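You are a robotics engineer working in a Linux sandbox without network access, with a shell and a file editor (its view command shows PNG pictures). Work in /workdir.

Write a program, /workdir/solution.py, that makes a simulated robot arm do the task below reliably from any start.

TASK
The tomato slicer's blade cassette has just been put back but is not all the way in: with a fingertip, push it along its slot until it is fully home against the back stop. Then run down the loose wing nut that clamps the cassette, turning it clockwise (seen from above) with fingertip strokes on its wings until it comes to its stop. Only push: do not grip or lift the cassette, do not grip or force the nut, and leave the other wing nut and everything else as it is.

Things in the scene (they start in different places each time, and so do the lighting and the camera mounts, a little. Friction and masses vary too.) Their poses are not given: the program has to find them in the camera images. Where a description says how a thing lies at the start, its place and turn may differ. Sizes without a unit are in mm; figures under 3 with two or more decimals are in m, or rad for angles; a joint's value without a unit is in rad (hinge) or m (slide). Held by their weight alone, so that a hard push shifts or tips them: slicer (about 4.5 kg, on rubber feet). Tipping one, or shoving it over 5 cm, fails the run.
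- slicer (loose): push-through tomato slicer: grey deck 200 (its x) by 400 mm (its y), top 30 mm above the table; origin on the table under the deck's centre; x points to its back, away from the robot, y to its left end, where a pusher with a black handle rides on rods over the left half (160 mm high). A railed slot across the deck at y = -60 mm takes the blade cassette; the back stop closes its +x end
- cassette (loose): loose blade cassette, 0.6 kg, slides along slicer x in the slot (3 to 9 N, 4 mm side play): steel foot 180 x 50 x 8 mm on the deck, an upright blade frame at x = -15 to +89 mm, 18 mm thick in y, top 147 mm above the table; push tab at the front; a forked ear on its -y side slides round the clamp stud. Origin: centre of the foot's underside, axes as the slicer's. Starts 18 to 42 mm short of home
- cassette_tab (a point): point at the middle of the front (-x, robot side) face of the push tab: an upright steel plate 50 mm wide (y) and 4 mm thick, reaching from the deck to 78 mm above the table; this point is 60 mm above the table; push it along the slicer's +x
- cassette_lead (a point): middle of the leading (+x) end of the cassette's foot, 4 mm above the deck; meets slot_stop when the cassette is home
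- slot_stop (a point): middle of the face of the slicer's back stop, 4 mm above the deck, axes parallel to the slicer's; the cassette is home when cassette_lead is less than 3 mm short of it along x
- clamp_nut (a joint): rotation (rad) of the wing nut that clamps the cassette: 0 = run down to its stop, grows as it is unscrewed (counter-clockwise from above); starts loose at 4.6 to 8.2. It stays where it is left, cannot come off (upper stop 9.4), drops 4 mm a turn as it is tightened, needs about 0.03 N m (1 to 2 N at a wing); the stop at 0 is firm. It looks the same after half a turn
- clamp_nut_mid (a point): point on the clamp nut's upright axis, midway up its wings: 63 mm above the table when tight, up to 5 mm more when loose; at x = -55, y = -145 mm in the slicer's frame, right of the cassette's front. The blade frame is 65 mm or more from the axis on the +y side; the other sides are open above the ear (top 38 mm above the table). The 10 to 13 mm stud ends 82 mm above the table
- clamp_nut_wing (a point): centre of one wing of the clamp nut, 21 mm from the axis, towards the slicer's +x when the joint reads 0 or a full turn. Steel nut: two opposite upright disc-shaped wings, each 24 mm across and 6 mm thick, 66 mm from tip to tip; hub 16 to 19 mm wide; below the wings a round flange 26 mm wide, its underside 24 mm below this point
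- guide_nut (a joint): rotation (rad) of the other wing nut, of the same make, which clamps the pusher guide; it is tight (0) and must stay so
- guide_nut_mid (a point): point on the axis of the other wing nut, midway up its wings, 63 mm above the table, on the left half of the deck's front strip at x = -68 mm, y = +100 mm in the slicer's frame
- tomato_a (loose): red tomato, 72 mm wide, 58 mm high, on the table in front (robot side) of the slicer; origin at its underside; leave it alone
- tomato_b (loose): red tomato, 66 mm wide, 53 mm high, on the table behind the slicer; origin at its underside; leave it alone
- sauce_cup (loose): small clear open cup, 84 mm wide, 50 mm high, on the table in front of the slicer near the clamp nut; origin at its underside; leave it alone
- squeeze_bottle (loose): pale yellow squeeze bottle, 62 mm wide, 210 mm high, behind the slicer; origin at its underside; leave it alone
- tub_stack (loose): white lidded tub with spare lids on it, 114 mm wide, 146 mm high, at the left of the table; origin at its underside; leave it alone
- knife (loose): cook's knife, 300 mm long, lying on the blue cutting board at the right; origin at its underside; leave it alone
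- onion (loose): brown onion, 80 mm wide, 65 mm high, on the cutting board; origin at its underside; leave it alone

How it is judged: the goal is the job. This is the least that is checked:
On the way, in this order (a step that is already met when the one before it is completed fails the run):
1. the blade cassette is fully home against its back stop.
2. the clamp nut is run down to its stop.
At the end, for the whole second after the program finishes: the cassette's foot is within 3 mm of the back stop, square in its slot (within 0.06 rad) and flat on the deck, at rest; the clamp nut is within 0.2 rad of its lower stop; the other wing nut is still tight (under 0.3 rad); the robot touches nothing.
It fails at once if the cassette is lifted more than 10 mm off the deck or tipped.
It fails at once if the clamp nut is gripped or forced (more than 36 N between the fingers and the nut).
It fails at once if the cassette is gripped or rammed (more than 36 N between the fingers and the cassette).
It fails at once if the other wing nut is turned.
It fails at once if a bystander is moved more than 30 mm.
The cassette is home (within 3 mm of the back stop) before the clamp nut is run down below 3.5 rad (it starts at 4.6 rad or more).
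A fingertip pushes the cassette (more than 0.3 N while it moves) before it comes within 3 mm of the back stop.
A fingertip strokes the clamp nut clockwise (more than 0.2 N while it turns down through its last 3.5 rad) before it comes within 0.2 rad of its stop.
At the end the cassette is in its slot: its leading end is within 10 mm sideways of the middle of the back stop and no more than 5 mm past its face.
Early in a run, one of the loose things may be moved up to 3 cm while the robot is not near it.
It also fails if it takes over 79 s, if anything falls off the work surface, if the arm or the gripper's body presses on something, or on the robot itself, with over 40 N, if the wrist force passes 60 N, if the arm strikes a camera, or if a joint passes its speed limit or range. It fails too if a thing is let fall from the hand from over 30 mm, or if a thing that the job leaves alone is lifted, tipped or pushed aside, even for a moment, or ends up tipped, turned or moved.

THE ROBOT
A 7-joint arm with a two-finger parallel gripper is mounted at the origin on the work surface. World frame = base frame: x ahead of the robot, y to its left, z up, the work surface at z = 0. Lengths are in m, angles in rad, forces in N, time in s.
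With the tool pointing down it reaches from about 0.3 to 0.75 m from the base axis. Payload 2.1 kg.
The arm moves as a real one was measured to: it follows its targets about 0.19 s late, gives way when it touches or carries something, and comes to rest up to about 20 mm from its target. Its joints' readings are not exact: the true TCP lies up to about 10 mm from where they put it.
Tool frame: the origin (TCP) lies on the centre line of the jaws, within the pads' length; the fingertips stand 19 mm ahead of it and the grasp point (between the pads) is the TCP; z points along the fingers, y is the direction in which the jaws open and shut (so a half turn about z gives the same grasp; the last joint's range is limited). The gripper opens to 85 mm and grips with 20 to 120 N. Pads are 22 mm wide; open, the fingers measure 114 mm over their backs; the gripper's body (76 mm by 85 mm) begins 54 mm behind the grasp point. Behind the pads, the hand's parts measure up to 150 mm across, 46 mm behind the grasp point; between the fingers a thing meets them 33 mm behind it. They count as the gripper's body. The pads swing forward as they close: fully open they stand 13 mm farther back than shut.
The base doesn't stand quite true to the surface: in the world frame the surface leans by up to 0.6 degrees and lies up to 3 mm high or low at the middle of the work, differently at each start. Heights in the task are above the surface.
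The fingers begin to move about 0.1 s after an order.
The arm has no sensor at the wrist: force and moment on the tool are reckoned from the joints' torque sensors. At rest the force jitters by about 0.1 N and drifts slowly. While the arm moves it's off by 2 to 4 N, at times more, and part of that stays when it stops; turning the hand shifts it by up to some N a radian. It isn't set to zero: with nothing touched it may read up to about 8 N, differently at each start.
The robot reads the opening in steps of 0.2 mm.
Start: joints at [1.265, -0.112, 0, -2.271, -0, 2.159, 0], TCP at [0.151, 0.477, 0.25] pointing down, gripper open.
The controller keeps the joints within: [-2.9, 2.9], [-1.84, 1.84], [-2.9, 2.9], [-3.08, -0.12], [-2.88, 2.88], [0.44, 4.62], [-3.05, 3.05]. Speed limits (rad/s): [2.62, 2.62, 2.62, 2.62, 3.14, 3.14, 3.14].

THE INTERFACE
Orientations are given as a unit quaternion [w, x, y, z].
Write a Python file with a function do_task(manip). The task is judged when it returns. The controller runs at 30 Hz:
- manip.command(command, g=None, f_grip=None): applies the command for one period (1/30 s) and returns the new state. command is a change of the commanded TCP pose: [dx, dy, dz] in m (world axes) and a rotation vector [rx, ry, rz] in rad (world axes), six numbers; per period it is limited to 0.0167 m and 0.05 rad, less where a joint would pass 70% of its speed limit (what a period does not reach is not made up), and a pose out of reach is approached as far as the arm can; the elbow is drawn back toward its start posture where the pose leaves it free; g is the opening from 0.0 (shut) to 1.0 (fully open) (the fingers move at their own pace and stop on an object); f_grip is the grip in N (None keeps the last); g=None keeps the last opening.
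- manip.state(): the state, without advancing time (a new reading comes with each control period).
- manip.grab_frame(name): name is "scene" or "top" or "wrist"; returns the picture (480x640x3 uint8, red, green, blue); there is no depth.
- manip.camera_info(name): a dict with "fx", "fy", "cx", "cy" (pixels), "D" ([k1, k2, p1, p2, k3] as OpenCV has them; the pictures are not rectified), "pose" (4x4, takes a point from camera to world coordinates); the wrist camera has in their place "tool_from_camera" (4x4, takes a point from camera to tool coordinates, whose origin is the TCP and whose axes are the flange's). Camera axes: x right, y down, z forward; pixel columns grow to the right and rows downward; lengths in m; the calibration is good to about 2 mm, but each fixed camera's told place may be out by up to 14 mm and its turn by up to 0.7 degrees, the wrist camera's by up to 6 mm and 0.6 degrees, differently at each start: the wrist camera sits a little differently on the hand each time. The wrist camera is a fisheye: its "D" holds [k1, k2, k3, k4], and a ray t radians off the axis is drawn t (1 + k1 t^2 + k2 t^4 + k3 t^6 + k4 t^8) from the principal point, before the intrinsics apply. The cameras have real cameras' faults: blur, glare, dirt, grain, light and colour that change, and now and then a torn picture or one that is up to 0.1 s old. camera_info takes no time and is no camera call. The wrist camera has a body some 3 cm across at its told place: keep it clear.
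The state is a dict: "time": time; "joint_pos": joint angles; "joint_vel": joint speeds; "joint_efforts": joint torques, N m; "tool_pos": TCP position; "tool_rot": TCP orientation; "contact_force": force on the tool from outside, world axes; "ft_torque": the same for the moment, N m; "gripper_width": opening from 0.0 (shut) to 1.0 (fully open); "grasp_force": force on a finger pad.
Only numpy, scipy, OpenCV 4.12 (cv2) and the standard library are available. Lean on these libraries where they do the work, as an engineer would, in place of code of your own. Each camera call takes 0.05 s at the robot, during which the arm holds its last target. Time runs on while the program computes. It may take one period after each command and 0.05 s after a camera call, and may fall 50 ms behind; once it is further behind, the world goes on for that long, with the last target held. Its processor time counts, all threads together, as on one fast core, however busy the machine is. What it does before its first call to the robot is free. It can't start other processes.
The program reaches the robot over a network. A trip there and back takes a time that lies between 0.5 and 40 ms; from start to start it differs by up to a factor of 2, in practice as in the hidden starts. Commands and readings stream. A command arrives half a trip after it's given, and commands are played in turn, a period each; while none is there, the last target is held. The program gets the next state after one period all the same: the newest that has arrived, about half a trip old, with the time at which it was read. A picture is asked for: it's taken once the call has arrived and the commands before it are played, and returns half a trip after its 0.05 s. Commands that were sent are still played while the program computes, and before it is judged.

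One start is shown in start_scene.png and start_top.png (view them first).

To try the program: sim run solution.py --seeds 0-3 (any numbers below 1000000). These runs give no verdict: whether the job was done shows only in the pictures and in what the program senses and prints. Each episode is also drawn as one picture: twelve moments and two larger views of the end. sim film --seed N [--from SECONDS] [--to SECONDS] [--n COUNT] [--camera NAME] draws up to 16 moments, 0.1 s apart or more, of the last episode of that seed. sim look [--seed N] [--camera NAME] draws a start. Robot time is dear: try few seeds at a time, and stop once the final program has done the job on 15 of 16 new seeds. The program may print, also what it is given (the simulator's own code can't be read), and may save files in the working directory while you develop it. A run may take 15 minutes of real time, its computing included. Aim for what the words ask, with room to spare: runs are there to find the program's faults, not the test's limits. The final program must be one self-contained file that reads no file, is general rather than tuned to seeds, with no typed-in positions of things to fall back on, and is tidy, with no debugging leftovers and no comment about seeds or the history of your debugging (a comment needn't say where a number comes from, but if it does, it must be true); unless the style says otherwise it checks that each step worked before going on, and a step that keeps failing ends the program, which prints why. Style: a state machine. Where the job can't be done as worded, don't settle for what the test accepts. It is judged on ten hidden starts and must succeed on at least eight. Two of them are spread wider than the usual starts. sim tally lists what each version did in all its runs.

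View /workdir/start_scene.png

View /workdir/start_top.png

```bash
cd /workdir; ls -la; sim --help; sim run --help; sim look --help; sim film --help; nproc; python3 -V
```

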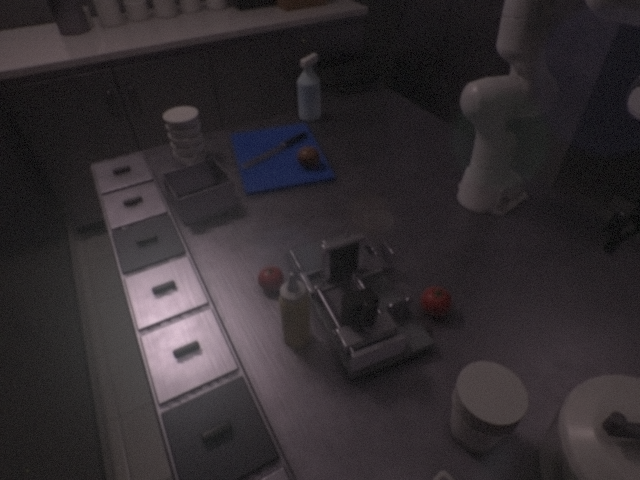

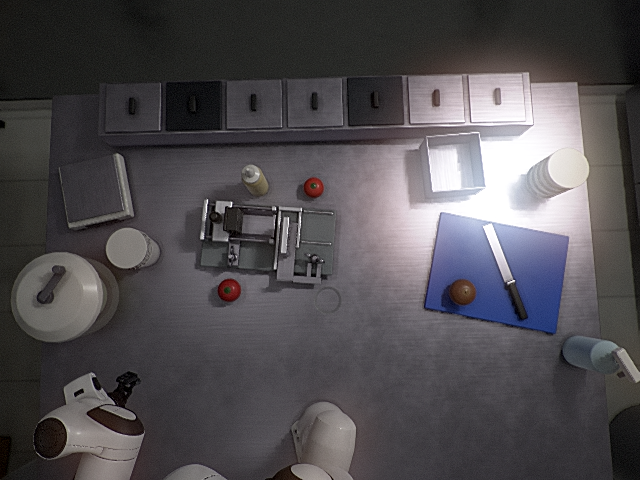

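```text
total 904
drwxr-xr-x  3 agent agent   4096 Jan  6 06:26 .
drwxr-xr-x 23 root  root    4096 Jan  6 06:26 ..
drwxr-xr-x  2 agent agent   4096 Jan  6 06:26 pics
-rw-r--r--  1 agent agent 436680 Jan  1  1970 start_scene.png
-rw-r--r--  1 agent agent 475129 Jan  1  1970 start_top.png
usage: sim [-h] {run,look,film,tally} ...

positional arguments:
  {run,look,film,tally}

options:
  -h, --help            show this help message and exit
usage: sim run [-h] [--seeds SEEDS] [--film] program

positional arguments:
  program

options:
  -h, --help     show this help message and exit
  --seeds SEEDS
  --film
usage: sim look [-h] [--seed SEED] [--camera CAMERA]

options:
  -h, --help       show this help message and exit
  --seed SEED
  --camera CAMERA
usage: sim film [-h] [--seed SEED] [--from START] [--to STOP] [--n N]
                [--camera CAMERA]

options:
  -h, --help       show this help message and exit
  --seed SEED
  --from START
  --to STOP
  --n N
  --camera CAMERA
4
Python 3.13.15
```

```bash
cd /workdir; mkdir -p d; cat > p0.py <<'E'
import numpy as np, cv2, pickle, time, os
def do_task(m):
    s=m.state(); print(s)
    out={}
    for n in ("scene","top","wrist"):
        out[n]=(m.camera_info(n), m.grab_frame(n)); print(n,out[n][0])
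    out['s']=s
    k=len(os.listdir('/workdir/d'))
    pickle.dump(out,open(f'/workdir/d/start_{k}_{os.getpid()}.pkl','wb'))
E
sim run p0.py --seeds 0; ls d pics; for s in 1 2 3; do sim look --seed $s --camera top; done; sim look --seed 0 --camera wrist
```

```text
seed 0: ran (1.49 s)
  peaks (forces smoothed over 0.04 s; joint_speed as a share of its limit): {'wrist_N': 0.03, 'joint_speed': 0.0}
  printed:
    {'time': 0.0, 'joint_pos': array([ 1.26498621e+00, -1.07318341e-01,  2.60274770e-05, -2.27053836e+00,
           -1.31092887e-07,  2.15916831e+00,  2.55695970e-05]), 'joint_vel': array([-0.00081298,  0.00011023, -0.00060951, -0.0001087 ,  0.00018104,
            0.00125567,  0.00014106]), 'joint_efforts': array([  0.48775479, -28.60537942,   0.36464916,  23.44951117,
             0.86446044,   2.20373244,  -0.10423162]), 'tool_pos': array([0.15044443, 0.47656355, 0.2482902 ]), 'tool_rot': array([ 0.00119881,  0.80655443,  0.59115636, -0.00163308]), 'contact_force': array([ 1.39120466,  1.4467954 , -2.34510455]), 'ft_torque': array([ 0.18536435, -0.34088828, -0.10109787]), 'grasp_force': 0.0, 'gripper_width': 1.0007259953161591}
    scene {'fx': 429.8, 'fy': 429.6, 'cx': 320.5, 'cy': 239.9, 'D': array([-0.028 ,  0.0185,  0.    ,  0.    ,  0.    ]), 'pose': array([[-0.86262383,  0.33726104, -0.37700813,  0.96551213],
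           [ 0.505614  ,  0.59743871, -0.6224319 ,  0.68329584],
           [ 0.01531722, -0.72754518, -0.68588877,  0.84007184],
           [ 0.        ,  0.        ,  0.        ,  1.        ]])}
    top {'fx': 461.06, 'fy': 460.9133333333333, 'cx': 322.09999999999997, 'cy': 239.18666666666664, 'D': array([ 7.630e-03, -4.988e-02, -9.000e-05, -4.700e-04,  3.309e-02]), 'pose': array([[ 0.00535845, -0.99380634,  0.11099664,  0.40644668],
           [-0.99996671, -0.00464216,  0.00671067, -0.02742639],
           [-0.00615384, -0.11102891, -0.99379812,  1.40933875],
           [ 0.        ,  0.        ,  0.        ,  1.        ]])}
    wrist {'fx': 172.96666666666664, 'fy': 172.96666666666664, 'cx': 319.5, 'cy': 239.5, 'D': array([ 0.1158, -0.0274,  0.    ,  0.    ]), 'tool_from_camera': array([[ 3.62751620e-04,  9.46459847e-01,  3.22821354e-01,
            -8.25544552e-02],
           [-9.99999761e-01,  1.53514452e-04,  6.73611787e-04,
            -1.68709951e-02],
           [ 5.87988766e-04, -3.22821521e-01,  9.46459677e-01,
            -1.22854403e-01],
           [ 0.00000000e+00,  0.00000000e+00,  0.00000000e+00,
             1.00000000e+00]])}
1 run
d:
start_0_861.pkl

pics:
picture: /workdir/pics/look_1.png
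picture: /workdir/pics/look_2.png
picture: /workdir/pics/look_3.png
picture: /workdir/pics/look_4.png
```

View /workdir/pics/look_1.png

View /workdir/pics/look_2.png

View /workdir/pics/look_3.png

View /workdir/pics/look_4.png

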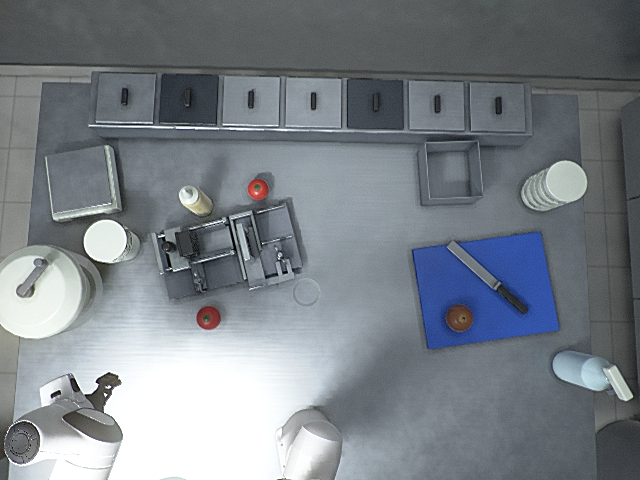

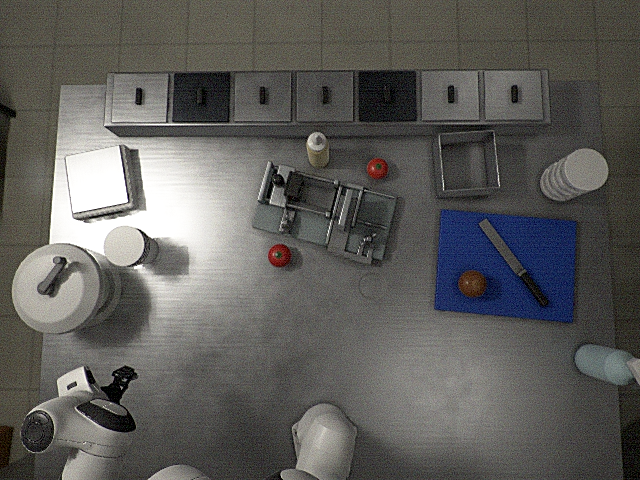

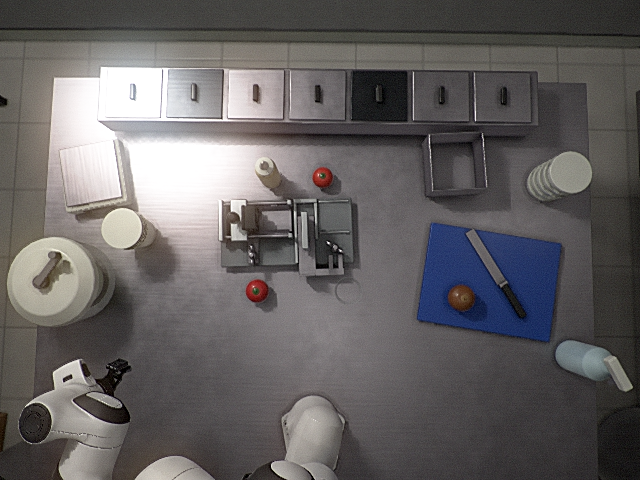

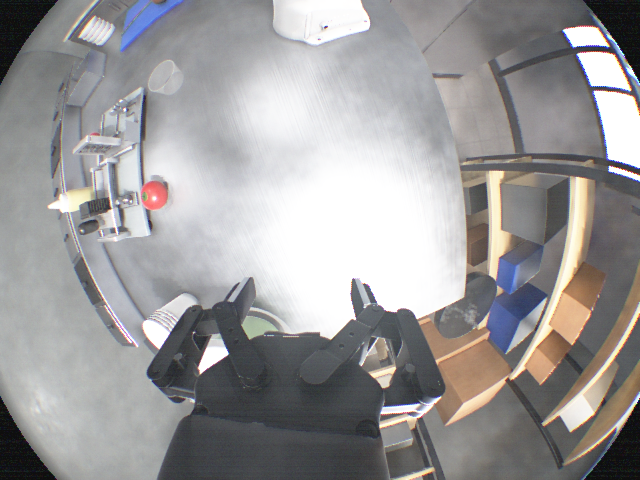

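```bash
cd /workdir; cat > v0.py <<'E'
import numpy as np, cv2, pickle, glob
o=pickle.load(open(glob.glob('d/start_0*')[0],'rb'))
ci,im=o['top']
def proj(ci,P):
    T=np.linalg.inv(ci['pose']); K=np.array([[ci['fx'],0,ci['cx']],[0,ci['fy'],ci['cy']],[0,0,1]])
    return cv2.projectPoints(P.reshape(-1,3),cv2.Rodrigues(T[:3,:3])[0],T[:3,3],K,ci['D'])[0].reshape(P.shape[:-1]+(2,))
xs=0.9-np.arange(700)*.001; ys=0.45-np.arange(800)*.001
X,Y=np.meshgrid(xs,ys,indexing='ij'); uv=proj(ci,np.dstack([X,Y,0*X+.03])).astype('f4')
cv2.imwrite('a.png',cv2.remap(im,uv[...,0],uv[...,1],cv2.INTER_CUBIC)[...,::-1])
E
python3 v0.py
```

View /workdir/a.png

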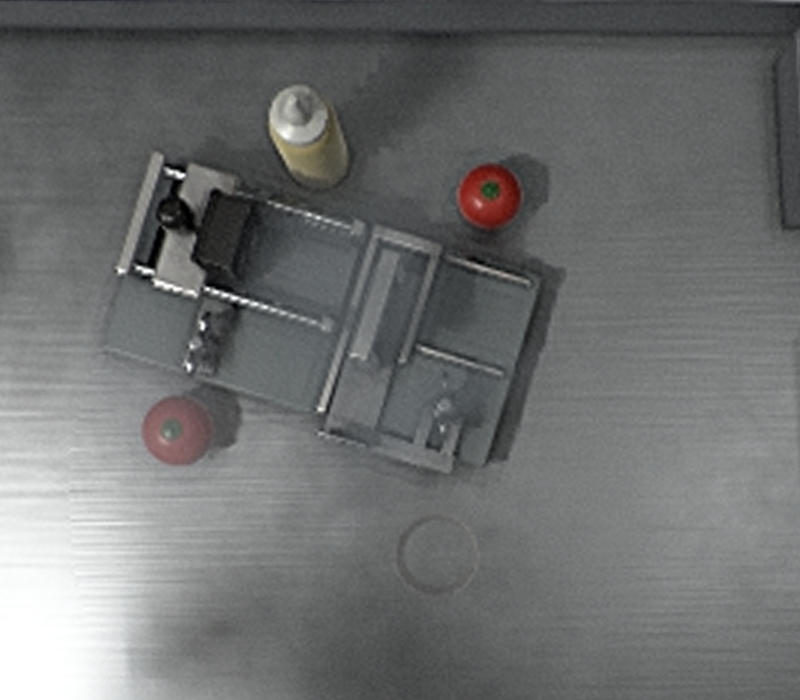

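```bash
cd /workdir; cat > p1.py <<'E'
import numpy as np, cv2, pickle, time, os
from scipy.spatial.transform import Rotation as R
def rot(s): q=s['tool_rot']; return R.from_quat([q[1],q[2],q[3],q[0]])
def do_task(m):
    s=m.state(); P=[s['tool_pos'].copy(), rot(s)]
    log=[]; shots=[]
    def step(p,r,g=None):
        s=m.command(np.r_[p-P[0],(r*P[1].inv()).as_rotvec()],g); P[0]=p.copy();P[1]=r
        log.append((p.copy(),r.as_quat(),s)); return s
    def move(p,r,v=.25,g=None,hold=18):
        p0,r0=P; d=(r*r0.inv()).as_rotvec()
        n=int(max(np.linalg.norm(p-p0)/v,np.linalg.norm(d)/.8,.3)*45)
        for i in range(1,n+1):
            u=i/n;u=u*u*(3-2*u); step(p0+(p-p0)*u,R.from_rotvec(d*u)*r0,g)
        for i in range(hold): s=step(p,r,g)
        return s
    def shot():
        shots.append(dict(s=m.state(),im=m.grab_frame('wrist'),top=m.grab_frame('top'),scene=m.grab_frame('scene')))
    Rs=R.from_euler('z',-.29); o=np.array([.588,.128,0]); D=R.from_euler('x',np.pi)
    W=lambda *p:o+Rs.apply(p)
    shot()
    for p,yaw,tilt,g in [((-.08,-.06,.27),0,0,1),((-.08,-.06,.20),0,0,0),((0,-.12,.20),0,0,0),((0.02,.02,.22),0,0,0),((-.16,-.06,.20),0,0,0),((-.16,-.06,.12),0,0,0),((-.16,-.06,.085),0,0,0),((-.11,-.145,.14),0,0,0),((-.055,-.145,.14),0,0,0),((-.055,-.16,.14),.8,0,0),((-.055,-.16,.14),1.5,0,0),((-.055,-.16,.14),0,-.3,0)]:
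        s=move(W(*p),Rs*R.from_euler('z',yaw)*R.from_euler('y',tilt)*D,g=g)
        print(p,(s['tool_pos']-P[0]).round(4),(rot(s)*P[1].inv()).as_rotvec().round(3),s['contact_force'].round(1)); shot()
    c=W(-.055,-.16,.15); move(c+[.028,0,0],Rs*D)
    for i in range(240):
        a=-i/30*1.2 if i<160 else -160/30*1.2-(i-160)/30*.5
        step(c+.028*np.array([np.cos(a),np.sin(a),0]),Rs*D)
    pickle.dump(dict(log=log,shots=shots,ci={n:m.camera_info(n) for n in('top','wrist','scene')}),open('/workdir/d/p1.pkl','wb'))
E
sim run p1.py --seeds 0; python3 -c "
import pickle,cv2,numpy as np
o=pickle.load(open('d/p1.pkl','rb'))
ims=[s['im'][...,::-1] for s in o['shots'][1:]]
for k in range(3): cv2.imwrite(f'a{k}.png',np.vstack([np.hstack(ims[4*k:4*k+2]),np.hstack(ims[4*k+2:4*k+4])]))
"; python3 -c "import matplotlib"
```

```text
seed 0: ran (33.93 s, 0.11 s of it while the program computed)
  peaks (forces smoothed over 0.04 s; joint_speed as a share of its limit): {'wrist_N': 1.76, 'joint_speed': 0.39}
  printed:
    (-0.08, -0.06, 0.27) [-0.0009 -0.0009 -0.0036] [-0.003 -0.021  0.025] [ 5.3 -6.  -2.9]
    (-0.08, -0.06, 0.2) [-0.0012 -0.0016 -0.0052] [-0.019  0.012  0.008] [ 6.  -6.4 -2.7]
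    (0, -0.12, 0.2) [-0.002   0.0003 -0.0035] [-0.016 -0.016 -0.009] [ 6.5 -6.5 -2.5]
    (0.02, 0.02, 0.22) [-0.0013  0.0005 -0.0038] [-0.003 -0.019  0.023] [ 6.8 -5.6 -2.5]
    (-0.16, -0.06, 0.2) [ 0.0021 -0.0011 -0.0023] [0.003 0.02  0.015] [ 7.2 -7.3 -2.5]
    (-0.16, -0.06, 0.12) [-0.0033 -0.0034 -0.0049] [0.001 0.016 0.013] [ 5.9 -6.5 -3.3]
    (-0.16, -0.06, 0.085) [-0.0022 -0.0035 -0.0013] [0.    0.012 0.013] [ 6.  -5.4 -1.9]
    (-0.11, -0.145, 0.14) [ 0.003   0.0032 -0.0047] [ 0.008 -0.014 -0.022] [ 6.5 -6.6 -2.9]
    (-0.055, -0.145, 0.14) [-0.0016  0.0019 -0.0032] [-0.005 -0.019 -0.016] [ 5.7 -6.8 -1.5]
    (-0.055, -0.16, 0.14) [ 0.0019  0.0017 -0.0034] [-0.004 -0.016 -0.017] [ 5.6 -1.2 -2.5]
    (-0.055, -0.16, 0.14) [ 0.0009  0.0015 -0.0038] [-0.003 -0.012 -0.017] [ 2.2  2.1 -2.7]
    (-0.055, -0.16, 0.14) [ 0.0034  0.0017 -0.006 ] [0.004 0.02  0.012] [ 7.  -5.9 -0.9]
seed 0 drawn, picture: /workdir/pics/film_2_0.png
1 run
Traceback (most recent call last):
  File "<string>", line 1, in <module>
    import matplotlib
ModuleNotFoundError: No module named 'matplotlib'
```

View /workdir/a0.png

View /workdir/a1.png

View /workdir/a2.png

View /workdir/pics/film_2_0.png

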